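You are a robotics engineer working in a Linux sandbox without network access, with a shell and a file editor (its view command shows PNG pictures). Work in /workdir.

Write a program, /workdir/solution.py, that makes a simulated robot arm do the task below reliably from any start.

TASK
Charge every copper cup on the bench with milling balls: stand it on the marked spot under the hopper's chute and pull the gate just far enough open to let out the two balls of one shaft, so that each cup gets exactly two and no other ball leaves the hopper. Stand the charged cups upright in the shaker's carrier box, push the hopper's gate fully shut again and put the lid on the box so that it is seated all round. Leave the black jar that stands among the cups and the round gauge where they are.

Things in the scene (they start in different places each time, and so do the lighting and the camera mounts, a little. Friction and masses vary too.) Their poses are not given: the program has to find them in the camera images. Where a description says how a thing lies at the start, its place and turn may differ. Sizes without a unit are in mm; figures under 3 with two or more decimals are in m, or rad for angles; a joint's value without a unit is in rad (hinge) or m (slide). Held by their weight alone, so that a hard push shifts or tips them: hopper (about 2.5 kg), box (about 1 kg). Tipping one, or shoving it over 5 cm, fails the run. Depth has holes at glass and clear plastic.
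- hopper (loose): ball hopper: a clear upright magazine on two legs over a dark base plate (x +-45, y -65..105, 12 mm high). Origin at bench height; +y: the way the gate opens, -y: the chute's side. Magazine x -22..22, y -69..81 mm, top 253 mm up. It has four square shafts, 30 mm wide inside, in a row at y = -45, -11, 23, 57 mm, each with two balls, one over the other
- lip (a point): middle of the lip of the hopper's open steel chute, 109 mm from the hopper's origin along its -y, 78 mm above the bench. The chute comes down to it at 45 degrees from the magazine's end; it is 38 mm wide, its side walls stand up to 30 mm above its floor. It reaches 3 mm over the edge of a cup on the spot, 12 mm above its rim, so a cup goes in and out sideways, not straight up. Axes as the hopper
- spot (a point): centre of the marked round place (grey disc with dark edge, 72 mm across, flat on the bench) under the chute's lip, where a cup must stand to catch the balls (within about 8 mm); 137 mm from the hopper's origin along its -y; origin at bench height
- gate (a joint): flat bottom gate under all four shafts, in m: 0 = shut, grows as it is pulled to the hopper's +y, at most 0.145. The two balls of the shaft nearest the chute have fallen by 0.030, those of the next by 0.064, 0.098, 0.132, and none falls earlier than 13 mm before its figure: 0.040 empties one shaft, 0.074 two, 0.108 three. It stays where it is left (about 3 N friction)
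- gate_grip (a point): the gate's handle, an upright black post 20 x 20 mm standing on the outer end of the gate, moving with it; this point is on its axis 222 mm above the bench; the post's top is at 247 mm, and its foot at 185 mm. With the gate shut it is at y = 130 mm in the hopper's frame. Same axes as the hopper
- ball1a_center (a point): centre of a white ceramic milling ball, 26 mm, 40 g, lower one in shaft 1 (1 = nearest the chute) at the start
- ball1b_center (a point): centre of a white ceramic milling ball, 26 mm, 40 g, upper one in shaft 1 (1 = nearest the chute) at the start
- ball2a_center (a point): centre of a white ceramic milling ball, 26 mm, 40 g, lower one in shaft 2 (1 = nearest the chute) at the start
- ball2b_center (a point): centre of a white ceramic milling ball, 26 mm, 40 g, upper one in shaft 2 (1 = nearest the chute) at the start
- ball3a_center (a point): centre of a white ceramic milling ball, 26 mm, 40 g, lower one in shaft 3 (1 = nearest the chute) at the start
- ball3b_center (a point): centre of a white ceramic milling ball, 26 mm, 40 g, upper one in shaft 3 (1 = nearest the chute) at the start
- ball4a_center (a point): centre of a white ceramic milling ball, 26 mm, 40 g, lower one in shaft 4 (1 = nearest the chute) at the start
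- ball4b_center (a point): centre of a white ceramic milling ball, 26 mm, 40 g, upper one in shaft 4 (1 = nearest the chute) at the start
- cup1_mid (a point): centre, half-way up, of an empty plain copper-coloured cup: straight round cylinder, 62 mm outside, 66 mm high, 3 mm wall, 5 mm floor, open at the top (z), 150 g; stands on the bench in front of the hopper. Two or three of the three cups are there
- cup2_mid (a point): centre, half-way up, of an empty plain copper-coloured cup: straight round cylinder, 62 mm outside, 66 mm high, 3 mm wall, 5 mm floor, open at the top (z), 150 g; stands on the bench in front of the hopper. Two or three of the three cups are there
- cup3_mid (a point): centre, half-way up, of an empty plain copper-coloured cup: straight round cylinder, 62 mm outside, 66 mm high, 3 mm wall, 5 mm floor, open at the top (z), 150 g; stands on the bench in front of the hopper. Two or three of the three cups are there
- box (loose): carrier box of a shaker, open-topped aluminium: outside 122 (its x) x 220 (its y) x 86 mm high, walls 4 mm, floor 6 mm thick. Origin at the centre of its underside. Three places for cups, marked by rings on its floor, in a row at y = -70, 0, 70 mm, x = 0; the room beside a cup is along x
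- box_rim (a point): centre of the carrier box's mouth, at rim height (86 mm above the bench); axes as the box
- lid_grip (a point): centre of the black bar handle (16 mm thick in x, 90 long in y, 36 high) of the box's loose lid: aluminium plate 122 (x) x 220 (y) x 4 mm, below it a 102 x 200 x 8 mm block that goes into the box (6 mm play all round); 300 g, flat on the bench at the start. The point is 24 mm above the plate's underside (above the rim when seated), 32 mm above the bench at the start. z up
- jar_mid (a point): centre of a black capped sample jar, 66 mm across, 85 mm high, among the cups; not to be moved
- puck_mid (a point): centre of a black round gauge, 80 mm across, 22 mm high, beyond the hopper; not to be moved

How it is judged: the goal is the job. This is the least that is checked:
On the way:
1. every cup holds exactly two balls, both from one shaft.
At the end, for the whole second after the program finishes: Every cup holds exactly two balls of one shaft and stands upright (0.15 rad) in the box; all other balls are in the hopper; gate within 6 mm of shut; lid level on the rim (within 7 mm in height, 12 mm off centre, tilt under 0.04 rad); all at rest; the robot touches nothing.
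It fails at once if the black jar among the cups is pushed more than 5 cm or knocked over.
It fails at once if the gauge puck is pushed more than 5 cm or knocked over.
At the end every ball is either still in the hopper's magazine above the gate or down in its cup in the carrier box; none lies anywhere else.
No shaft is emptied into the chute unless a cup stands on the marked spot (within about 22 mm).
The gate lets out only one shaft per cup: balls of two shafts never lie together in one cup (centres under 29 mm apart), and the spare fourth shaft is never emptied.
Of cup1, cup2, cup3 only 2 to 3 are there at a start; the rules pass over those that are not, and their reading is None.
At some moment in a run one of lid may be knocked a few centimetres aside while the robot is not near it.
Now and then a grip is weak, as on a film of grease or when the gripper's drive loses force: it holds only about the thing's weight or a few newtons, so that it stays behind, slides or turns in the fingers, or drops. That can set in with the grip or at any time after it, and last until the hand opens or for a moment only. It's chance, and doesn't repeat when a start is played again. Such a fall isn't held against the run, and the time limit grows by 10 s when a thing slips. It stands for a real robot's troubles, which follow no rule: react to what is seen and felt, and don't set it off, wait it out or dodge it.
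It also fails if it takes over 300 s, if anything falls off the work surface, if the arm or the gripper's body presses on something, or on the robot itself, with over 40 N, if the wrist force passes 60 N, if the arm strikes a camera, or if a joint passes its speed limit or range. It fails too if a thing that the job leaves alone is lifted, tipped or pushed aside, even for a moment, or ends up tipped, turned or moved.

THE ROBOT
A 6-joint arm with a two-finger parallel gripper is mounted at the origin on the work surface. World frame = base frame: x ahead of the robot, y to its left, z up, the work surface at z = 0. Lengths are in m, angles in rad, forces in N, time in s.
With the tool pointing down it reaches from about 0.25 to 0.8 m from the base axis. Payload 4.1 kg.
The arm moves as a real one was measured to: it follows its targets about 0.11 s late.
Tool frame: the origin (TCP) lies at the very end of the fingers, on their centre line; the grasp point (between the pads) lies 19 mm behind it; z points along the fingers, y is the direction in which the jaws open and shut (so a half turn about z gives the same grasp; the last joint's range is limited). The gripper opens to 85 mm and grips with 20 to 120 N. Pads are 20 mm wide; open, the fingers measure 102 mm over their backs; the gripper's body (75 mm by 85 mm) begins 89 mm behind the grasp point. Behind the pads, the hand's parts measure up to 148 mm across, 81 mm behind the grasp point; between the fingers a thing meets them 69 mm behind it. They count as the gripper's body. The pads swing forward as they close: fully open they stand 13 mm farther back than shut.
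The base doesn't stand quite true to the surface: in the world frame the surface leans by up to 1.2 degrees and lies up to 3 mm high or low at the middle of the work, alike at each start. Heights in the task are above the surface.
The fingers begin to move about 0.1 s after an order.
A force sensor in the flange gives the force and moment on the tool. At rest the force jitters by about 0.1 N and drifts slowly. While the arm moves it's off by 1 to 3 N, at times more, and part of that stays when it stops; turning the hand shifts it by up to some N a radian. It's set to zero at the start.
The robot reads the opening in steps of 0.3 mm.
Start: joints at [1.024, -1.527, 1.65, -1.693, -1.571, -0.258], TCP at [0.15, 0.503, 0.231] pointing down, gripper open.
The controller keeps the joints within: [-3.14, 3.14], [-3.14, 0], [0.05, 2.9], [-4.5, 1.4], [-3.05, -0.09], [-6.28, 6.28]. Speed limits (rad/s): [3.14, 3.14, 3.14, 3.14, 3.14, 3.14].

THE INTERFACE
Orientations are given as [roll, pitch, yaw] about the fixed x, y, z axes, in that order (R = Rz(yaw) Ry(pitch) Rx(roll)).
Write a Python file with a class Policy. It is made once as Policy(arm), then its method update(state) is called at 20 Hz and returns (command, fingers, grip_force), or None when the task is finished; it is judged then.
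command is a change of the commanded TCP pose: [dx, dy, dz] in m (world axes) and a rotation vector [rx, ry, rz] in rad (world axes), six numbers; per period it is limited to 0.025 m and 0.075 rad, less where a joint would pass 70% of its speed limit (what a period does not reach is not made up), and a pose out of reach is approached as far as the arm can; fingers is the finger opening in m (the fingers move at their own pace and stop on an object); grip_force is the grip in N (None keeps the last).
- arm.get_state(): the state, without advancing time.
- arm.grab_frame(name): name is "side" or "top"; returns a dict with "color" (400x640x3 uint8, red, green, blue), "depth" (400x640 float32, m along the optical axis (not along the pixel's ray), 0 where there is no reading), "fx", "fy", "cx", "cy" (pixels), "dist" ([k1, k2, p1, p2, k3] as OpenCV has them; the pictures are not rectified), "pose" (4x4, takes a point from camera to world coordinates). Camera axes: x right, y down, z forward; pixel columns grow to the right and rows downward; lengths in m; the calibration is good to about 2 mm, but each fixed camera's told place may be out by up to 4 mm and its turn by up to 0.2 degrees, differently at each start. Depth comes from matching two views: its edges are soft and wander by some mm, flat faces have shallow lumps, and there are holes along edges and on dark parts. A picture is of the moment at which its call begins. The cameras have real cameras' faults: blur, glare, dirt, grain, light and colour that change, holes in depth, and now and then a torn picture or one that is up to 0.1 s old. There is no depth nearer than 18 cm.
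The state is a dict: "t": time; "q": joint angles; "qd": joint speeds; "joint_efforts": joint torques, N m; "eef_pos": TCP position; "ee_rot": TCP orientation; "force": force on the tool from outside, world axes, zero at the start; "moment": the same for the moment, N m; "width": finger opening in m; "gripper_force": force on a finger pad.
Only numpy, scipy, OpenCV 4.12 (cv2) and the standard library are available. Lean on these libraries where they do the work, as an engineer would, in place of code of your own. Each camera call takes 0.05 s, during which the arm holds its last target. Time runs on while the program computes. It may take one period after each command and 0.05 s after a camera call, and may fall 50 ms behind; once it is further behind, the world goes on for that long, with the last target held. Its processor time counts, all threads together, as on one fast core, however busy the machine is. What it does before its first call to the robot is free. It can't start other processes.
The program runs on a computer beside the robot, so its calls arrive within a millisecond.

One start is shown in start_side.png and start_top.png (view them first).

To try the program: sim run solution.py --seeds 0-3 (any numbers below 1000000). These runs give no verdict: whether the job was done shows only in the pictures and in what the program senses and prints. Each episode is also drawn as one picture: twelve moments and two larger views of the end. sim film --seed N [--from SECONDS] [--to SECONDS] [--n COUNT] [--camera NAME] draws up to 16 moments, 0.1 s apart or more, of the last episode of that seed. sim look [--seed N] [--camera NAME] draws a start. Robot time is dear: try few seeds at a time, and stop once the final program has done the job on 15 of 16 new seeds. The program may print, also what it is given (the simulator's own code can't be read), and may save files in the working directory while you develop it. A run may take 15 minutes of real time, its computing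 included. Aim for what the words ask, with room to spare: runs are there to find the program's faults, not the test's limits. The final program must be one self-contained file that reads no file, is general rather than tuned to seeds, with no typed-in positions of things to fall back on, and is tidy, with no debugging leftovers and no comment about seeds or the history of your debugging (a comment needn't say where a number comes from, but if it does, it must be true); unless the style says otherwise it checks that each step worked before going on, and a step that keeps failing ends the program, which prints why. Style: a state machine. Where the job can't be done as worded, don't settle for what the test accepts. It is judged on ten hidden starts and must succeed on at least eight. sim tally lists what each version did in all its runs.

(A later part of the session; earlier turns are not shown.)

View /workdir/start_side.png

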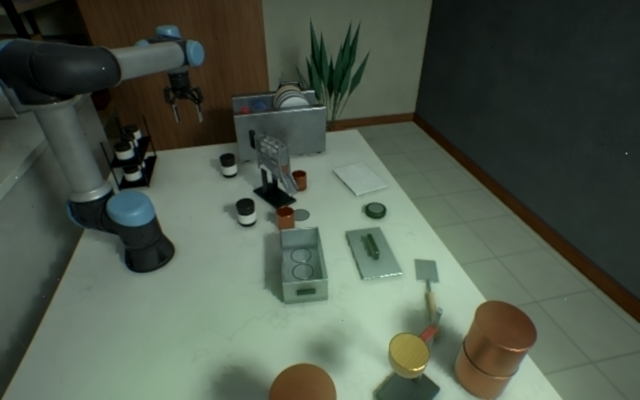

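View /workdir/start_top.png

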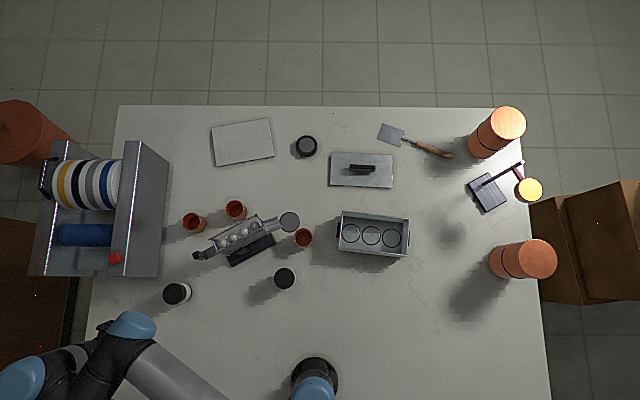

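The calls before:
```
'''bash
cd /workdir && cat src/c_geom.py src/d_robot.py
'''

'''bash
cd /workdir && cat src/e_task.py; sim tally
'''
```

```text

# ---------------------------------------------------------------- shapes
# A solid is an upright prism with rounded corners: (x, y, yaw, half_x, half_y, radius, low, high).
# A part of the moving body is an upright cylinder: (x, y, z, radius, half_height).

def solid(pose, half_x, half_y, low, high, centre=(0.0, 0.0), radius=0.0):
    return (*to_bench(np.asarray(pose, float), centre), pose[2], half_x, half_y, radius, low, high)


def hopper_solids(pose, gate):
    chute = [solid(pose, 0.022, 0.0075, 0.077 + step, 0.122 + step, (0, -0.1025 + step)) for step in (0, 0.015, 0.03)]
    return chute + [solid(pose, 0.022, 0.004, 0.084, 0.101, (0, -0.120)),
                    solid(pose, 0.022, 0.004, 0.078, 0.109, (0, -0.112)),
                    solid(pose, 0.045, 0.085, 0.0, 0.012, (0, 0.020)),
                    solid(pose, 0.031, 0.014, 0.0, 0.130, (0, 0.040)),
                    solid(pose, 0.023, 0.075, 0.115, 0.253, (0, 0.006)),
                    solid(pose, 0.017, 0.031 + gate / 2, 0.178, 0.187, (0, 0.111 + gate / 2)),
                    solid(pose, 0.010, 0.010, 0.185, POST_TOP, (0, POST_Y + gate))]


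def box_solids(pose):
    half_x, half_y = BOX_HALF
    return [wall for sign in (-1, 1) for wall in (
        solid(pose, 0.002, half_y, 0.0, BOX_H, (sign * (half_x - 0.002), 0)),
        solid(pose, half_x, 0.002, 0.0, BOX_H, (0, sign * (half_y - 0.002))),
        solid(pose, 0.028, 0.006, 0.0, 0.075, (0, sign * (half_y + 0.006))))]


def lid_solids(pose, rest):
    return [solid(pose, *BOX_HALF, rest, rest + LID_PLATE_TOP), solid(pose, 0.008, 0.045, rest, rest + LID_TOP)]


def cup_solid(xy, floor=0.0):
    return solid((xy[0], xy[1], 0.0), 0, 0, floor, floor + CUP_H, radius=CUP_R)


def flat_gap(solids, xy):
    """Distance in plan from each point (..., 2) to each solid; negative inside."""
    x, y, yaw, half_x, half_y, radius = np.asarray(solids, np.float32).T[:6]
    dx, dy = xy[..., :1].astype(np.float32) - x, xy[..., 1:2].astype(np.float32) - y
    c, s = np.cos(yaw), np.sin(yaw)
    return outside(np.abs(dx * c + dy * s) - half_x, np.abs(dy * c - dx * s) - half_y) - radius


def outside(a, b):
    return np.sqrt(a.clip(0) ** 2 + b.clip(0) ** 2) + np.maximum(a, b).clip(None, 0)


def gaps_to(solids, parts):
    """Distance from each body, given as parts (..., n, 5), to each solid."""
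    solids, parts = np.asarray(solids, np.float32), parts.astype(np.float32)
    z, radius, half_height = parts[..., 2:3], parts[..., 3:4], parts[..., 4:5]
    vertical = np.maximum(solids[:, 6] - z, z - solids[:, 7]) - half_height
    return outside(flat_gap(solids, parts) - radius, vertical).min(-2)


def clearance(solids, parts):
    return gaps_to(solids, parts).min(-1)


SHOULDER_Z, UPPER_ARM, FOREARM, WRIST_SIDE, WRIST_OUT = 0.1625, 0.425, 0.3922, 0.1333, 0.0997
TOOL_LENGTH = 0.308    # from the last two joints' crossing to the TCP


def tool_axes(poses):
    """The tool's x, y and z axes for hand poses (..., 5)."""
    yaw, tilt = poses[..., 3], poses[..., 4:5]
    jaw = np.stack([np.cos(yaw), np.sin(yaw), 0 * yaw], -1)
    ahead = np.cross(UP, jaw) * np.sin(tilt) - UP * np.cos(tilt)
    return np.cross(jaw, ahead), jaw, ahead


def arm_layout(poses):
    """Wrist joint centres (..., 3, 3), base angle and elbow cosine of a UR5e at the hand poses."""
    ahead = tool_axes(poses)[2]
    third = poses[..., :3] - TOOL_LENGTH * ahead
    base = np.arctan2(third[..., 1], third[..., 0]) - np.arcsin((WRIST_SIDE / distance(third, (0, 0))).clip(0, 1))
    side = np.stack([-np.sin(base), np.cos(base), 0 * base], -1)
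    outward = np.cross(ahead, side)
    second = third - WRIST_OUT * outward / np.linalg.norm(outward, axis=-1, keepdims=True)
    first = second - WRIST_SIDE * side
    span = np.linalg.norm(first - SHOULDER_Z * UP, axis=-1)
    elbow = (span ** 2 - UPPER_ARM ** 2 - FOREARM ** 2) / (2 * UPPER_ARM * FOREARM)
    return np.stack([first, second, third], -2), base, elbow


def reachable(poses):
    return band(arm_layout(poses)[2], -0.88, 0.96) & (distance(poses, (0, 0)) > REACH[0] - 0.02)


def hand_parts(poses, opening):
    """Cylinders that cover the fingers, the gripper and the wrist."""
    inner, back = opening / 2, 0.013 * (opening / FULL_OPEN) ** 2.5
    rows = [(0, 0, 0.125, 0.030, 0.017)] + [(0, 0, d, 0.040, 0.014) for d in np.arange(0.16, 0.30, 0.026)]
    for side in (-1, 1):
        for x in (-1, 1):
            rows += [(x * 0.0055, side * (inner + 0.0043), back + d, 0.0045, 0.007) for d in (0.007, 0.021, 0.035)]
            rows += [(x * 0.008, side * (inner + 0.008), back + d, 0.0075, 0.009) for d in (0.051, 0.069)]
            rows += [(x * 0.011, side * y, d, 0.009, 0.010)
                     for y, d in np.linspace((inner + 0.004, back + 0.087), (0.018, 0.122), 3)]
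        rows += [(0, side * y, d, 0.016, 0.011)
                 for y, d in np.linspace((inner + 0.016, back + 0.087), (0.053, 0.145), 4)]
    rows = np.array(rows)
    across, jaw, ahead = (axis[..., None, :] for axis in tool_axes(poses))
    centres = poses[..., None, :3] + rows[:, :1] * across + rows[:, 1:2] * jaw - rows[:, 2:3] * ahead
    centres = np.concatenate([centres, arm_layout(poses)[0]], -2)
    sizes = np.vstack([rows[:, 3:], [(0.060, 0.050), (0.055, 0.045), (0.050, 0.045)]])
    return np.concatenate([centres, np.broadcast_to(sizes, centres.shape[:-1] + (2,))], -1)


@dataclass
class Load:
    """A thing in the fingers.  Its parts have their y along the pads and z = 0 at its underside."""
    name: str
    width: float         # between the pads
    release: float       # opening that lets it go
    grip_height: float   # of the TCP above its underside
    parts: np.ndarray

    def body(self, poses):
        """Cylinders that cover the hand and the thing, which stays upright."""
        c, s = np.cos(poses[..., 3:4]), np.sin(poses[..., 3:4])
        x, y, z, radius, half_height = self.parts.T
        parts = np.broadcast_arrays(poses[..., :1] + c * x - s * y, poses[..., 1:2] + s * x + c * y,
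                                    poses[..., 2:3] + z - self.grip_height, radius, half_height)
        return np.concatenate([hand_parts(poses, self.width), np.stack(parts, -1)], -2)


FULL_OPEN = 0.085
CUP = Load("cup", 2 * CUP_R, 0.072, 0.030, np.array([(0, 0, CUP_H / 2, CUP_R, CUP_H / 2)]))
LID = Load("lid", 0.016, 0.040, 0.027, np.array(
    [(x, y, 0.006, 0.008, 0.006) for x, y in rectangle(0.055, 0.104, pitch=0.014)[0]]
    + [(0, y, 0.006, 0.058, 0.006) for y in (-0.05, 0.0, 0.05)]))


# ---------------------------------------------------------------- planning

TRAVEL_Z = 0.31      # height of the TCP at which the empty hand passes over everything
SKIM = 0.004         # lift for sliding a thing in or out under the chute
CARRY_LIFT = 0.016   # things are carried low, so that one that slips does not fall far
HURDLE = 0.028       # room left over whatever a thing has to be lifted across
SIDE_ROOM = 0.013    # room left beside whatever it is carried past


def workable(xy, margin=0.0):
    """Whether a place is within the hand's reach and in the camera's sight."""
    return band(distance(xy, (0, 0)), REACH[0] + margin, REACH[1] - margin) & (xy[..., 0] > 0.25 + margin)


def raised(pose, lift):
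    return pose + (0.0, 0.0, lift, 0.0, 0.0)


def densify(path, step):
    """Poses along a polyline, at most a step apart (0.1 m counting as much as a radian)."""
    path = np.asarray(path, float)
    pieces = [path[:1]]
    for a, b in zip(path, path[1:]):
        length = max(np.linalg.norm(b[:3] - a[:3]), 0.1 * np.abs(b[3:] - a[3:]).max())
        pieces.append(np.linspace(a, b, int(length / step) + 2)[1:])
    return np.concatenate(pieces)


def travel_height(xy):
    """The travelling height, or as near to it as the arm reaches with the tool pointing down."""
    outward = np.sqrt(distance(xy, (0, 0)) ** 2 - WRIST_SIDE ** 2) - WRIST_OUT
    return np.minimum(TRAVEL_Z, SHOULDER_Z - TOOL_LENGTH + np.sqrt((0.803 ** 2 - outward ** 2).clip(0)))


def way_out(pose):
    """The empty hand's path from a pose: back along the fingers, then up to travelling height."""
    back = pose - np.append(np.clip(travel_height(pose) - pose[2], 0, 0.12) * tool_axes(pose)[2], (0, 0))
    return np.array([pose, back, raised(back, max(travel_height(back) - back[2], 0))])


def hand_room(solids, pose, opening):
    """Least clearance of the empty hand on its way to or from a pose."""
    poses = densify(way_out(pose), 0.025)
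    return clearance(solids, hand_parts(poses, opening)).min() if reachable(poses).all() else -1.0


def nearby(solids, xy, reach):
    solids = np.asarray(solids)
    gaps = flat_gap(solids, np.asarray(xy)[:2])
    return solids[gaps <= max(reach, gaps.min())]


def choose_yaw(solids, xyz, tilt, opening, liked, enough=0.016):
    """The hand pose at a point that has the most room, or enough of it and a yaw near the liked one."""
    solids = nearby(solids, xyz, 0.12 + 0.6 * tilt)
    period = 2 * np.pi if tilt else np.pi
    poses = [np.array([*xyz, liked + turn, tilt]) for turn in np.arange(-period / 2, period / 2 - 0.01, np.pi / 12)]
    rooms = [hand_room(solids, pose, opening) for pose in poses]
    best = np.argmax([min(room, enough) - 0.002 * abs(pose[3] - liked) for pose, room in zip(poses, rooms)])
    return poses[best], rooms[best]


@dataclass
class Grasp:
    pose: np.ndarray
    opening: float
    room: float


def grasp_cup(solids, xy, floor, liked):
    """The best grasp of a standing cup: upright if there is room, else leaning away from the obstacle."""
    best = None
    for tilt in (0.0, 0.2, 0.4, 0.6):
        for opening in (FULL_OPEN, 0.074):
            pose, room = choose_yaw(solids, (*xy, floor + CUP.grip_height), tilt, opening, liked)
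            room = min(room, (opening - CUP.width) / 2)
            if best is None or room > best.room + 0.001:
                best = Grasp(pose, opening, room)
            if best.room > 0.008:
                return best
        if best.room > 0.005:
            break
    return best


def passable(solids, load, path):
    """Whether a load keeps its distance from each solid, or as much of it as it has at the path's ends."""
    poses = densify(path, 0.008)
    gaps = gaps_to(solids, load.body(poses))
    at_ends = (gaps[[0, -1]] - 0.001).clip(None, 0.005)
    wanted = (at_ends + 0.03 * distance(poses[:, None], poses[[0, -1]])[..., None]).min(1).clip(None, 0.008)
    return bool((gaps >= wanted).all() and reachable(poses).all())


def trimmed(solids, load, pose):
    """The solids, cut back where their margins overlap a load that really rests there."""
    solids = np.array(solids)
    thing = load.body(pose)[-len(load.parts):]
    overlap = (0.001 - (flat_gap(solids, thing) - thing[:, 3:4]).min(0)).clip(0)
    solids[:, 5] -= overlap * (gaps_to(solids, thing) < 0.001)
    return solids


def carry_heights(solids, load, start, goal, grid):
    """For each grid cell, the lowest TCP height at which hand and load, turning as they go, are clear."""
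    pitch = grid[1, 0, 0] - grid[0, 0, 0]
    tops = np.where(flat_gap(solids, grid) < pitch / 2, np.asarray(solids)[:, 7], -1).max(-1).astype(np.float32)
    poses = np.linspace(start, goal, int(abs(goal[3] - start[3]) / 0.15) + 2)
    parts = load.body(poses)
    parts[..., :3] -= poses[:, None, :3]
    parts = parts.reshape(-1, 5)
    undersides = np.floor((parts[:, 2] - parts[:, 4]) / 0.01 + 0.01) * 0.01
    heights = np.full(tops.shape, load.grip_height + CARRY_LIFT, np.float32)
    for underside in np.unique(undersides):
        x, y, _, radius, _ = parts[undersides == underside].T
        offsets = local_grid((np.hypot(x, y) + radius).max() + SIDE_ROOM, pitch)
        footprint = (np.hypot(offsets[..., :1] - x, offsets[..., 1:] - y) < radius + SIDE_ROOM).any(-1)
        room = HURDLE if underside < 0 else 0.012
        heights = np.maximum(heights, cv2.dilate(tops, footprint.astype(np.uint8)) + room - underside)
    return heights


def escape(solids, load, pose, grid, heights, toward):
    """A short checked path from where a load rests to a cell of the carrying map, and that cell."""
    away = distance(grid, pose)
    cost = away + 2.0 * (heights - pose[2]).clip(0) + 0.5 * distance(grid, toward)
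    cost[(away > 0.22) | ~workable(grid)] = np.inf
    solids = nearby(solids, pose, 0.45)
    for _ in range(100):
        cell = np.unravel_index(cost.argmin(), cost.shape)
        if np.isinf(cost[cell]):
            break
        end = np.array([*grid[cell], max(heights[cell], pose[2] + SKIM), *pose[3:]])
        for share in np.unique((np.array([0.0, 0.3, 0.03, 0.055]) / (away[cell] + 1e-6)).clip(0, 1)):
            slid = np.array([*pose[:2] + share * (end - pose)[:2], pose[2] + SKIM, *pose[3:]])
            path = [pose, raised(pose, SKIM), slid, raised(slid, end[2] - slid[2]), end]
            if passable(solids, load, path):
                return path, cell
        cost[(distance(grid, grid[cell]) < 0.02) & (np.abs(heights - heights[cell]) < 0.01)] = np.inf
    raise Trouble(f"there is no way to carry the {load.name}")


def cheapest_route(cost, start, goal):
    """Cells of the cheapest 8-connected route over a cost map."""
    index = np.arange(cost.size).reshape(cost.shape)
    pairs = [(index[:-1], index[1:], 1.0), (index[:, :-1], index[:, 1:], 1.0),
             (index[:-1, :-1], index[1:, 1:], np.sqrt(2)), (index[:-1, 1:], index[1:, :-1], np.sqrt(2))]
    a, b = (np.concatenate([pair[k].ravel() for pair in pairs]) for k in (0, 1))
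    lengths = np.concatenate([np.full(pair[0].size, pair[2]) for pair in pairs])
    graph = sparse.csr_matrix((lengths * (cost.flat[a] + cost.flat[b]), (a, b)), (cost.size, cost.size))
    previous = csgraph.dijkstra(graph, directed=False, indices=index[goal], return_predecessors=True)[1]
    route = [index[start]]
    while route[-1] != index[goal]:
        route.append(previous[route[-1]])
    return np.unravel_index(route, cost.shape)


def straight_legs(path):
    """A path of level and vertical moves, split where it turns from one to the other."""
    legs = []
    for a, b in zip(path, path[1:]):
        if legs and distance(legs[-1][0], b) < 1e-6:
            legs[-1][1] = b
        elif np.abs(b - a).max() > 1e-6:
            legs.append([a, b])
    return legs


def plan_carry(solids, load, start, goal):
    """Legs that take a load from start to just above goal, keeping low and going round things."""
    solids = trimmed(solids, load, start)
    direct = [start, raised(start, SKIM), raised(goal, SKIM), goal]
    if distance(start, goal) < 0.12 and passable(solids, load, direct):
        return straight_legs(direct[:3])
    grid = MAP_XY[::2, ::2]
    heights = carry_heights(solids, load, start, goal, grid)
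    leave, first = escape(solids, load, start, grid, heights, goal)
    enter, last = escape(solids, load, goal, grid, heights, start)
    lift = heights - load.grip_height - CARRY_LIFT
    cost = 1 + 40 * lift + 400 * (lift - 0.12).clip(0) + 1e3 * ~workable(grid)
    cells = cheapest_route(cost + 0.5 * ndimage.uniform_filter(cost.clip(0, 8), 5), first, last)
    xy = np.vstack([grid[first], ndimage.uniform_filter1d(grid[cells], 5, axis=0, mode="nearest"), grid[last]])
    along = np.append(0, np.cumsum(distance(xy[1:], xy[:-1])))
    needed = np.concatenate([[leave[-1][2]], heights[cells], [enter[-1][2]]])
    z = (needed - 3.0 * (np.abs(along[:, None] - along) - 0.01).clip(0)).max(1)
    turn = np.linspace(start[3:], goal[3:], len(xy))
    route = [leave[-1], *np.column_stack([xy, z, turn]), enter[-1]]
    return straight_legs(leave) + [route] + straight_legs(enter[:0:-1])


def free_place(solids, load, pose, room):
    """The nearest pose like the given one at which a load stands on the bench with room all round."""
    solids = np.array(solids)
    solids[:, 6] = 0.0
    xy = MAP_XY[::3, ::3].reshape(-1, 2)
    xy = xy[workable(xy, 0.05)]
    xy = xy[np.argsort(distance(xy, pose))]
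    for batch in np.array_split(xy, len(xy) // 100):
        poses = np.column_stack([batch, np.tile([load.grip_height, *pose[3:]], (len(batch), 1))])
        body = load.body(poses)
        thing = body[:, -len(load.parts):]
        fits = (clearance(solids, thing) > room) & (clearance(solids, body) > 0.012) & reachable(poses)
        fits &= distance(thing, (0, 0)).max(-1) < REACH[1] + 0.02
        if fits.any():
            return poses[fits.argmax()]
    raise Trouble(f"there is no free place for the {load.name}")


# ---------------------------------------------------------------- motion

GRIP_FORCE = 20.0
SINK_SPEED = 0.028   # of a load that may meet something: slow enough to stop well within the wrist's limit
NO_MOVE = np.zeros(6)


class Robot:
    """Moves the hand in the bench frame.  The motions are generators of controller commands."""

    def __init__(self, state, camera):
        self.state, self.camera = state, camera
        middle = camera.bench_rot.apply((0.5, 0.0, 0.0))[2] + camera.bench_origin[2]
        self.offset = (np.clip(middle, -0.003, 0.003) - middle) * UP    # error of the camera's told place
        self.opening = FULL_OPEN
        self.load = None
        self.trail = []
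        self.pose = np.zeros(5)
        self.synchronise()

    def measured(self):
        return self.camera.bench_rot.inv().apply(self.state["eef_pos"] - self.camera.bench_origin) - self.offset

    def synchronise(self):
        """Take the pose at which the arm rests as the commanded one."""
        self.position = np.array(self.state["eef_pos"], float)
        self.rotation = Rotation.from_euler("xyz", self.state["ee_rot"])
        _, jaw, ahead = (self.camera.bench_rot.inv() * self.rotation).as_matrix().T
        yaw = self.pose[3] + wrap(np.arctan2(jaw[1], jaw[0]) - self.pose[3])
        self.pose = np.array([*self.measured(), yaw, np.arctan2(ahead @ np.cross(UP, jaw), -ahead[2])])

    def command(self, pose):
        position = self.camera.bench_rot.apply(pose[:3] + self.offset) + self.camera.bench_origin
        rotation = self.camera.bench_rot * Rotation.from_matrix(np.column_stack(tool_axes(pose)))
        change = np.concatenate([position - self.position, (rotation * self.rotation.inv()).as_rotvec()])
        self.pose, self.position, self.rotation = np.array(pose), position, rotation
        return change

    def wait(self, seconds):
        for _ in range(round(seconds / DT)):
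            yield NO_MOVE

    def timed(self, path, speed):
        """One pose per period along a path, within the speed limits and with eased corners."""
        poses = densify(path, 0.01)
        _, base, elbow = arm_layout(poses)
        rates = [(poses[:, 3], 1.2), (poses[:, 4], 0.6), (base, 1.3), (base - poses[:, 3], 1.8),
                 (np.arccos(elbow.clip(-1, 1)), 1.3)]
        spans = np.max([np.linalg.norm(np.diff(poses[:, :3], axis=0), axis=1) / speed]
                       + [np.abs(np.diff(angle)) / rate for angle, rate in rates], 0)
        if self.load:
            low = poses[1:, 2] < self.load.grip_height + 0.04
            spans = np.maximum(spans, -np.diff(poses[:, 2]) * low / SINK_SPEED)
        clock = np.append(0, np.cumsum(spans + 1e-9))
        ease = int(np.clip(speed / 0.9 / DT, 1, 7))
        ticks = np.arange(1 - ease, np.ceil(clock[-1] / DT) + ease) * DT
        return np.column_stack([np.convolve(np.interp(ticks, clock, column), np.ones(ease) / ease, "valid")
                                for column in poses.T])[1:]

    def follow(self, path, speed, feel=None):
        """Move along a path and come to rest.  With feel, a force of that size ends the move: returns True."""
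        forces = [np.array(self.state["force"])]
        poses = self.timed([self.pose, *path], speed)
        if np.abs(poses - self.pose).max() < 1e-4:
            return False
        for tick in range(len(poses) + 12):
            arrived = np.linalg.norm(self.state["eef_pos"] - self.position) < 0.0015
            if tick >= len(poses) + 2 and arrived and np.abs(self.state["qd"]).max() < 0.02:
                return False
            yield self.command(poses[min(tick, len(poses) - 1)])
            self.trail.append(self.pose)
            forces.append(np.array(self.state["force"]))
            force = np.linalg.norm(forces[-1] - forces[0 if feel else max(-7, -len(forces))])   # the zero drifts as the hand turns
            if force > (feel or 14.0):
                yield from self.halt()
                if feel:
                    return True
                raise Trouble(f"the hand ran into something ({force:.0f} N)")
            if self.load:
                yield from self.check_hold(may_stop=not feel)
        self.synchronise()
        raise Trouble("the arm did not reach its target")

    def check_hold(self, may_stop):
        """Stop if the load is gone, or if the grip has gone weak while the load can still be put down."""
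        load = self.load
        if self.state["width"] < load.width - 0.007:
            yield from self.halt()
            yield from self.let_go()
            raise Trouble(f"the {load.name} slipped from the fingers")
        if may_stop and self.state["gripper_force"] < 0.4 * GRIP_FORCE and self.pose[2] < load.grip_height + 0.06:
            yield from self.halt()
            raise Trouble(f"the grip on the {load.name} went weak")

    def halt(self):
        """Pull the target back to where the hand is, so that it does not press on."""
        stop = np.append(self.measured(), self.pose[3:])
        while np.abs(stop - self.pose).max() > 1e-9:
            yield self.command(self.pose + (stop - self.pose).clip(-0.014, 0.014))
        yield from self.wait(0.25)

    def travel(self, pose):
        """Take the empty hand up, and round the base to a pose at travelling height."""
        out = way_out(self.pose)
        yield from self.follow(out[1:], 0.30)
        ends = np.array([out[-1], pose])
        path = np.linspace(*ends, 16)
        bearings = np.linspace(*np.arctan2(ends[:, 1], ends[:, 0]), len(path))
        path[:, :2] = (unit(bearings) * np.linspace(*distance(ends, (0, 0)), len(path))).T
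        path[1:-1, 2] = travel_height(path[1:-1])
        yield from self.follow(path, 0.45)

    def facing(self, pose):
        """The same grasp, with the yaw that is the least turn away and far from the last joint's limits."""
        period = 2 * np.pi if pose[4] else np.pi
        near = -1.5 if pose[4] else np.clip(self.pose[3], -2.6, -0.1)
        return np.array([*pose[:3], near + wrap(pose[3] - near, period), pose[4]])

    def reach(self, pose, opening, stop_short=0.0):
        """Bring the open fingers to a pose from above."""
        down = way_out(pose)[::-1]
        yield from self.follow(way_out(self.pose)[1:], 0.30)
        self.opening = opening
        yield from self.travel(down[0])
        if pose[4]:
            yield from self.follow(down[1:2], 0.20)
        yield from self.follow([raised(down[2], stop_short)], 0.20)

    def fingers(self, opening):
        """Move the fingers and wait until they have stopped."""
        self.opening = opening
        yield from self.wait(0.2)
        widths = []
        while len(widths) < 4 or (np.ptp(widths[-4:]) > 0.0004 and len(widths) < 30):
            widths.append(self.state["width"])
            yield NO_MOVE

    def grip(self, width, name):
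        before = self.opening
        yield from self.fingers(max(width - 0.014, 0.0))
        found = self.state["width"]
        if abs(found - width) > 0.005:
            yield from self.fingers(before)
            raise Trouble(f"the fingers closed to {found * 1000:.0f} mm on the {name}")

    def set_down(self, goal, creep):
        """Lower the load, creeping over the last stretch until it stands.  Returns how far above goal it did."""
        touched = False
        if self.pose[2] > goal[2] + creep + 0.001:
            touched = yield from self.follow([raised(goal, creep)], SINK_SPEED, feel=6.0)
        if not touched:
            yield from self.follow([raised(goal, -0.004)], 0.008, feel=4.0)
        return self.pose[2] - goal[2]

    def put_back(self):
        """Take the load back along its trail to the last place where it was low, and put it down there."""
        trail, resting = np.array([*self.trail, self.pose]), self.load.grip_height
        low = np.flatnonzero(trail[:, 2] < resting + CARRY_LIFT + 0.002)
        back = trail[low[-1] if len(low) else 0:][::-1]
        place = back[-1].copy()
        place[2] = trail[0, 2] if distance(place, trail[0]) < 0.002 else resting
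        back[:, 2] = back[:, 2].clip(place[2] + 0.003)
        yield from self.follow(back, 0.10, feel=10.0)
        yield from self.set_down(np.array([*self.pose[:2], place[2], *self.pose[3:]]), 0.003)
        yield from self.let_go()

    def let_go(self):
        opening, self.load = self.load.release, None
        yield from self.fingers(opening)
```

```text

# ---------------------------------------------------------------- the scene

RING_Y = 0.068    # a little inside the end rings, which evens out the gaps to the walls and between cups


class Scene:
    """Where things are, as last seen."""

    def __init__(self, view):
        self.hopper = find_hopper(view)
        self.box = find_box(view)
        self.box_walls = fit_box_walls(view, self.box)
        self.gate, self.emptied = 0.0, 0
        self.lid, self.lid_rest = find_lid(view)
        self.lid_seated = False
        self.clutter = []
        self.sent_to = []       # where a cup was last put down
        self.cups = find_cups(view, self.floor_at)[:len(GATE_STOPS)]
        self.cup_count = len(self.cups)
        if self.cup_count < 2:
            raise Trouble("fewer than two cups are to be seen")
        self.clutter = find_clutter(view, self.solids(box_filled=True))

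    def refresh(self, view):
        hopper, clear = fit_marks(view, hopper_marks(view, self.hopper), self.hopper, 0.006, 0.12)
        if clear > 0.4 and distance(to_bench(hopper, (0, SPOT_Y)), self.spot) > 0.004:
            self.hopper = hopper
        self.gate = find_gate(view, self.hopper)
        if (self.emptied < self.cup_count and self.gate > GATE_STOPS[self.emptied] - 0.025
                and not shaft_is_full(view, self.hopper, self.emptied)):
            self.emptied += 1
            min(self.cups, key=lambda cup: distance(cup.xy, self.spot)).charged = True
        self.lid, self.lid_rest = find_lid(view)
        if self.lid_rest:
            self.lid_seated = (within(to_local(self.box, self.lid[:2]), 0.007, 0.007)
                               and abs(wrap(self.lid[2] - self.box[2], np.pi)) < 0.09
                               and lid_slope(view, self.lid) < 0.05)
            return
        self.lid_seated = False
        walls = fit_box_walls(view, self.box_walls)
        if np.abs((walls - self.box_walls) * (1, 1, 0.1)).max() > 0.004:
            self.box, self.box_walls = self.box + walls - self.box_walls, walls
        seen = find_cups(view, self.floor_at, [cup.xy for cup in self.cups] + self.sent_to)[:self.cup_count]
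        if len(seen) < self.cup_count:
            raise Trouble("a cup is not to be seen standing upright")
        moves = [[min(distance(old.xy, new.xy), 0.04) for new in seen] for old in self.cups]
        for old, new in zip(*optimize.linear_sum_assignment(moves)):
            seen[new].charged = self.cups[old].charged
        self.cups = seen
        if any(cup.fill > 0.040 for cup in seen):
            raise Trouble("a cup has fallen over")
        if any(cup.charged and cup.fill < 0.011 for cup in seen):
            raise Trouble("a cup that should hold two balls does not")

    @property
    def spot(self):
        return to_bench(self.hopper, (0.0, SPOT_Y))

    def in_box(self, xy):
        return within(to_local(self.box, xy[:2]), *BOX_HALF)

    def floor_at(self, xy):
        if self.in_box(xy):
            return BOX_FLOOR
        return LID_PLATE_TOP if within(to_local(self.lid, xy), *BOX_HALF) else 0.0

    def solids(self, without=None, lid=True, gate=None, box_filled=False):
        solids = hopper_solids(self.hopper, self.gate if gate is None else gate) + box_solids(self.box) + self.clutter
        if box_filled:
            solids.append(solid(self.box, *BOX_HALF, 0.0, BOX_H))
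        if lid:
            solids += lid_solids(self.lid, self.lid_rest)
        return np.array(solids + [cup_solid(cup.xy, cup.floor) for cup in self.cups if cup is not without])

    def grasp(self, cup, gate=None):
        liked = (self.box if self.in_box(cup.xy) else self.hopper)[2]
        return grasp_cup(self.solids(without=cup, gate=gate), cup.xy, cup.floor, liked)

    def slot_for(self, cup):
        """The roomiest place in the box on or close to a ring, end rings first; None if there is none."""
        taken = self.solids(without=cup, lid=False)
        for ring in (RING_Y, -RING_Y, 0.0):
            shifts = np.array(sorted(np.arange(-0.006, 0.0065, 0.001), key=abs))
            places = to_bench(self.box, np.column_stack([0 * shifts, ring + shifts]))
            gaps = (flat_gap(taken, places).min(-1) - CUP_R).clip(None, 0.0065)
            if gaps.max() > 0.0025:
                return places[np.round(gaps, 4).argmax()]
        return None


# ---------------------------------------------------------------- the job

class Step(Enum):
    SURVEY = auto()
    CALIBRATE = auto()
    LOOK = auto()
    CLEAR_CUP = auto()
    CLEAR_LID = auto()
    STAND_CUP = auto()
    PULL_GATE = auto()
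    PACK_CUP = auto()
    SHUT_GATE = auto()
    CLOSE_BOX = auto()
    RECOVER = auto()
    DONE = auto()


MAX_TRIES = 5
MIN_ROOM = 0.004         # least clearance with which the hand goes anywhere
POST_GRIP_Z = 0.222
POST_OPENING = 0.044


class Policy:
    """State machine.  Every working step is followed by LOOK, which checks it and picks the next one."""

    def __init__(self, arm):
        self.arm = arm
        self.state = None
        self.camera = self.side_camera = self.robot = self.scene = None
        self.side_shift = None       # from where the top camera sees the lid to where the side camera does
        self.side_clear = 0.0        # how clearly the side camera sees the lid
        self.lid_alarm = False
        self.cup = None              # the cup that the current step deals with
        self.calibrated = False
        self.lid_went_down = False   # whether the lid was felt to sink all the way into the box
        self.tries = Counter()
        self.handlers = {
            Step.SURVEY: self.survey, Step.CALIBRATE: self.calibrate, Step.LOOK: self.look,
            Step.CLEAR_CUP: self.clear_cup, Step.CLEAR_LID: self.clear_lid, Step.STAND_CUP: self.stand_cup,
            Step.PULL_GATE: self.pull_gate, Step.PACK_CUP: self.pack_cup, Step.SHUT_GATE: self.shut_gate,
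            Step.CLOSE_BOX: self.close_box, Step.RECOVER: self.recover}
        self.machine = self.run()

    def update(self, state):
        self.state = state
        if self.robot:
            self.robot.state = state
        command = next(self.machine, None)
        if command is None:
            return None
        return command, self.robot.opening if self.robot else FULL_OPEN, GRIP_FORCE

    def run(self):
        step, reason = Step.SURVEY, "its result was not as wanted"
        while step is not Step.DONE:
            attempt = (step, self.scene.emptied if self.scene else 0)
            self.tries[attempt] += step is not Step.LOOK
            if self.tries[attempt] > MAX_TRIES:
                print(f"Stopped: {step.name} was needed more than {MAX_TRIES} times; last trouble: {reason}.")
                return
            try:
                step = yield from self.handlers[step]()
            except Trouble as trouble:
                reason = f"{trouble} (in {step.name})"
                print(f"{self.state['t']:.1f} s: {reason}")
                step = Step.RECOVER if self.scene else Step.SURVEY
        print(f"Done: {self.scene.cup_count} cups charged and packed, gate shut, lid seated.")

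    # -- seeing and deciding

    def frames(self, name="top"):
        return [self.arm.grab_frame(name) for _ in range(5)]

    def survey(self):
        yield NO_MOVE
        top, side = self.frames(), self.frames("side")
        self.camera, self.side_camera = Camera(top), Camera(side)
        scene = Scene(View(self.camera, top))
        seen, self.side_clear = fit_lid(View(self.side_camera, side), scene.lid, 0.0, 0.012)
        self.side_shift = seen - scene.lid
        self.scene, self.robot = scene, Robot(self.state, self.camera)
        return self.decide()

    def observe(self):
        """Swing the arm out of the camera's way, to the nearer side, and look."""
        robot = self.robot
        bearing = 1.2 if np.arctan2(robot.pose[1], robot.pose[0]) > -0.15 else -1.0
        yield from robot.travel(np.array([*(0.40 * unit(bearing)), TRAVEL_Z, robot.pose[3], 0.0]))
        self.scene.refresh(View(self.camera, self.frames()))

    def look(self):
        yield from self.observe()
        return self.decide()

    def decide(self):
        scene = self.scene
        if not self.calibrated:
            return Step.CALIBRATE
        if scene.lid_rest:
            return Step.DONE if scene.lid_seated and self.lid_went_down else Step.CLOSE_BOX
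        empty = [cup for cup in scene.cups if not cup.charged]
        unpacked = [cup for cup in scene.cups if cup.charged and not scene.in_box(cup.xy)]
        if not empty and not unpacked:
            return Step.SHUT_GATE if scene.gate > 0.003 else Step.CLOSE_BOX
        if self.lid_in_the_way():
            return Step.CLEAR_LID
        return self.decide_packing(unpacked[0]) if unpacked else self.decide_charging(empty)

    def lid_in_the_way(self):
        """Whether the lid lies so near the spot that it would hinder a cup, and no cup stands on it."""
        scene = self.scene
        wanted_gap = 0.010 if self.tries[Step.CLEAR_LID, scene.emptied] > 2 else 0.035
        return (flat_gap(lid_solids(scene.lid, 0.0), scene.spot).min() < CUP_R + wanted_gap
                and all(cup.floor != LID_PLATE_TOP for cup in scene.cups))

    def decide_packing(self, cup):
        """Pack the cup, unless one that fell into the box off its ring has to be put right first."""
        scene, self.cup = self.scene, cup
        if scene.slot_for(cup) is None:
            packed = [other for other in scene.cups if scene.in_box(other.xy)]
            self.cup = max(packed, key=lambda other: abs(wrap(to_local(scene.box, other.xy)[1], RING_Y)), default=cup)
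        return Step.CLEAR_CUP if scene.grasp(self.cup).pose[4] else Step.PACK_CUP

    def decide_charging(self, empty):
        scene = self.scene
        empty = sorted(empty, key=lambda cup: distance(cup.xy, scene.spot))
        self.cup = empty[0]
        if distance(self.cup.xy, scene.spot) < 0.0055 and not self.cup.floor:
            return Step.PULL_GATE
        grasps = {cup: scene.grasp(cup) for cup in empty}
        crowding = [cup for cup in empty if distance(cup.xy, scene.spot) < 0.090]
        takeable = [cup for cup in empty if grasps[cup].room > MIN_ROOM]
        if not takeable and scene.gate > 0.003:
            return Step.SHUT_GATE
        under_gate = [cup for cup in takeable if scene.grasp(cup, GATE_STOPS[scene.cup_count - 2]).pose[4]]
        self.cup = next((cup for cup in crowding[::-1] + under_gate + takeable if cup in takeable), empty[0])
        if grasps[self.cup].pose[4] or self.cup.floor or any(cup is not self.cup for cup in crowding):
            return Step.CLEAR_CUP
        return Step.STAND_CUP

    # -- handling

    def calibrate(self):
        """Centre a cup under the TCP by gripping it both ways; where it is then seen gives the camera's error."""
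        robot, scene = self.robot, self.scene
        best_room = -1.0
        for cup in scene.cups:
            solids = nearby(scene.solids(without=cup), cup.xy, 0.12)
            for yaw in np.arange(-1.2, 0.3, np.pi / 12):
                first = np.array([*cup.xy, cup.floor + CUP.grip_height, yaw, 0.0])
                second = first - (0, 0, 0, np.pi / 2, 0)
                path = [first, raised(first, 0.07), raised(second, 0.07), second]
                room = clearance(solids, hand_parts(densify(path, 0.025), FULL_OPEN)).min()
                if min(room, 0.025) > best_room:
                    best_room, self.cup, turn = min(room, 0.025), cup, path
        if best_room < 0.014:
            self.cup = max(scene.cups, key=lambda cup: scene.grasp(cup).room)
            return Step.CLEAR_CUP
        yield from robot.reach(turn[0], FULL_OPEN)
        yield from robot.grip(CUP.width, "cup")
        yield from robot.fingers(FULL_OPEN)
        for pose in turn[1:]:
            yield from robot.follow([pose], 0.20)
        yield from robot.grip(CUP.width, "cup")
        yield from robot.fingers(FULL_OPEN)
        yield from self.observe()
        error = min((turn[0][:2] - cup.xy for cup in scene.cups), key=np.linalg.norm)
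        if np.linalg.norm(error) > 0.016:
            raise Trouble("the centred cup is not seen where the fingers left it")
        robot.offset[:2] += error
        robot.pose[:2] -= error
        self.calibrated = True
        return self.decide()

    def transfer(self, load, grasp, goal, solids):
        """Take a thing to a goal.  In the box or on it, things move straight up and down."""
        robot, scene = self.robot, self.scene
        if grasp.room < MIN_ROOM:
            raise Trouble(f"there is no room to grasp the {load.name}")
        start = robot.facing(grasp.pose)
        goal = np.array([*goal[:3], start[3] + wrap(goal[3] - start[3], np.pi), start[4]])
        above_box = BOX_H + HURDLE + load.grip_height
        first, last = (raised(pose, (above_box - pose[2]) * scene.in_box(pose)) for pose in (start, goal))
        legs = [[first]] + plan_carry(solids, load, first, last)
        if load is LID:
            yield from robot.reach(start, grasp.opening, stop_short=0.09)
            self.check_lid_in_place()
            yield from robot.follow([start], 0.20)
        else:
            yield from robot.reach(start, grasp.opening)
        yield from robot.grip(load.width, load.name)
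        robot.load, robot.trail = load, [start]
        for leg in legs:
            yield from robot.follow(leg, 0.16)
        early = yield from robot.set_down(goal, 0.011 if load is LID and scene.in_box(goal) else 0.003)
        if early > 0.035:
            raise Trouble(f"the {load.name} met something {early * 1000:.0f} mm above its place")
        yield from robot.let_go()
        scene.sent_to = [goal[:2]] if load is CUP else []
        self.lid_went_down = load is LID and early < 0.6 * LID_BLOCK
        return Step.LOOK

    def check_lid_in_place(self):
        """The lid may have been knocked aside while the hand, which now hides it from above, was on its way.

        A second alarm in a row is put down to the side camera's poorer view."""
        scene = self.scene
        expected = scene.lid + self.side_shift
        pose, clear = fit_lid(View(self.side_camera, self.frames("side")), expected, scene.lid_rest, 0.009)
        self.lid_alarm = not self.lid_alarm and (clear < 0.55 * self.side_clear or distance(pose, expected) > 0.008)
        if self.lid_alarm:
            raise Trouble("the lid is no longer where it was seen")

    def keep_clear(self, spot_room, **which):
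        """The solids, with the gate's whole travel and the spot counted as taken."""
        scene = self.scene
        spot = solid((*scene.spot, 0.0), 0, 0, 0.0, 0.01, radius=spot_room)
        return np.vstack([scene.solids(gate=GATE_STOPS[-1], box_filled=True, **which), spot])

    def clear_cup(self):
        """Stand a cup somewhere free, where the upright hand can take it from any side."""
        grasp = self.scene.grasp(self.cup)
        goal = free_place(self.keep_clear(0.05, without=self.cup), CUP, grasp.pose, 0.045)
        return (yield from self.transfer(CUP, grasp, goal, self.scene.solids(without=self.cup, box_filled=True)))

    def stand_cup(self):
        scene = self.scene
        aim = to_bench(scene.hopper, (0.0, SPOT_Y + 0.0015, CUP.grip_height))    # the balls push the cup outwards
        goal, room = choose_yaw(scene.solids(without=self.cup), aim, 0.0, CUP.release, scene.hopper[2])
        if room < MIN_ROOM:
            raise Trouble("there is no room for the hand at the spot")
        solids = scene.solids(without=self.cup, box_filled=True)
        return (yield from self.transfer(CUP, scene.grasp(self.cup), goal, solids))

    def pack_cup(self):
        scene = self.scene
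        slot = scene.slot_for(self.cup)
        if slot is None:
            raise Trouble("there is no free place in the box")
        goal = np.array([*slot, BOX_FLOOR + CUP.grip_height, scene.box[2], 0.0])
        solids = scene.solids(without=self.cup, box_filled=True)
        return (yield from self.transfer(CUP, scene.grasp(self.cup), goal, solids))

    def lid_grasp(self):
        scene = self.scene
        pose = np.array([*scene.lid[:2], scene.lid_rest + LID.grip_height, scene.lid[2], 0.0])
        return Grasp(pose, 0.070, hand_room(scene.solids(lid=False), pose, 0.070))

    def clear_lid(self):
        grasp = self.lid_grasp()
        goal = free_place(self.keep_clear(CUP_R + 0.040, lid=False), LID, grasp.pose, 0.015)
        return (yield from self.transfer(LID, grasp, goal, self.scene.solids(lid=False, box_filled=True)))

    def close_box(self):
        scene = self.scene
        goal = np.array([*scene.box[:2], BOX_H - LID_BLOCK + LID.grip_height, scene.box[2], 0.0])
        return (yield from self.transfer(LID, self.lid_grasp(), goal, scene.solids(lid=False, box_filled=True)))

    def post_pose(self, gate):
        """Jaws along the gate's travel, so that a finger pushes the post and the grip need not hold it."""
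        hopper = self.scene.hopper
        return self.robot.facing(np.array([*to_bench(hopper, (0, POST_Y + gate)), POST_GRIP_Z, hopper[2] + np.pi / 2, 0.0]))

    def take_post(self):
        yield from self.robot.reach(self.post_pose(max(self.scene.gate, 0.001)), POST_OPENING)
        yield from self.robot.grip(0.020, "gate's post")

    def slide_post(self, gate, speed, feel=None):
        pose = np.append(self.post_pose(gate)[:3], self.robot.pose[3:])
        return (yield from self.robot.follow([pose], speed, feel))

    def pull_gate(self):
        yield from self.take_post()
        yield from self.slide_post(GATE_STOPS[self.scene.emptied], 0.03)
        yield from self.robot.fingers(POST_OPENING)
        return Step.LOOK

    def shut_gate(self):
        yield from self.take_post()
        yield from self.slide_post(0.004, 0.05)
        yield from self.slide_post(-0.0015, 0.006, feel=5.0)
        yield from self.robot.fingers(POST_OPENING)
        return Step.LOOK

    def recover(self):
        """Put down whatever is still held, and make sure that the fingers are free."""
        robot = self.robot
        if robot.load:
            yield from robot.put_back()
        yield from robot.fingers(min(max(robot.opening, self.state["width"] + 0.010 * (self.state["gripper_force"] > 1)), FULL_OPEN))
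        return Step.LOOK
version 1, cap.py: 2 runs, on seeds 0-1; peak wrist force 0 N, highest fall 0 mm, largest shift of a thing to be left alone 0 mm
version 2, cap.py: 22 runs, on seeds 2-23; peak wrist force 0 N, highest fall 0 mm, largest shift of a thing to be left alone 0 mm
version 3, exp1.py: 1 runs, on seeds 3; peak wrist force 39 N, highest fall 0 mm, largest shift of a thing to be left alone 0 mm
version 4, dev.py: 1 runs, on seeds 3; peak wrist force 10 N, highest fall 121 mm, largest shift of a thing to be left alone 0 mm
version 5, dev.py: 2 runs, on seeds 0-1; peak wrist force 12 N, highest fall 104 mm, largest shift of a thing to be left alone 0 mm
version 6, exp2.py: 1 runs, on seeds 5; peak wrist force 54 N, highest fall 0 mm, largest shift of a thing to be left alone 0 mm
version 7, dev.py: 4 runs, on seeds 12,16,19,22; peak wrist force 13 N, highest fall 101 mm, largest shift of a thing to be left alone 0 mm
version 8, exp3.py: 1 runs, on seeds 7; peak wrist force 11 N, highest fall 74 mm, largest shift of a thing to be left alone 0 mm
version 9, exp3.py: 1 runs, on seeds 7; peak wrist force 9 N, highest fall 80 mm, largest shift of a thing to be left alone 0 mm
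The program as it stands hasn't run.
```

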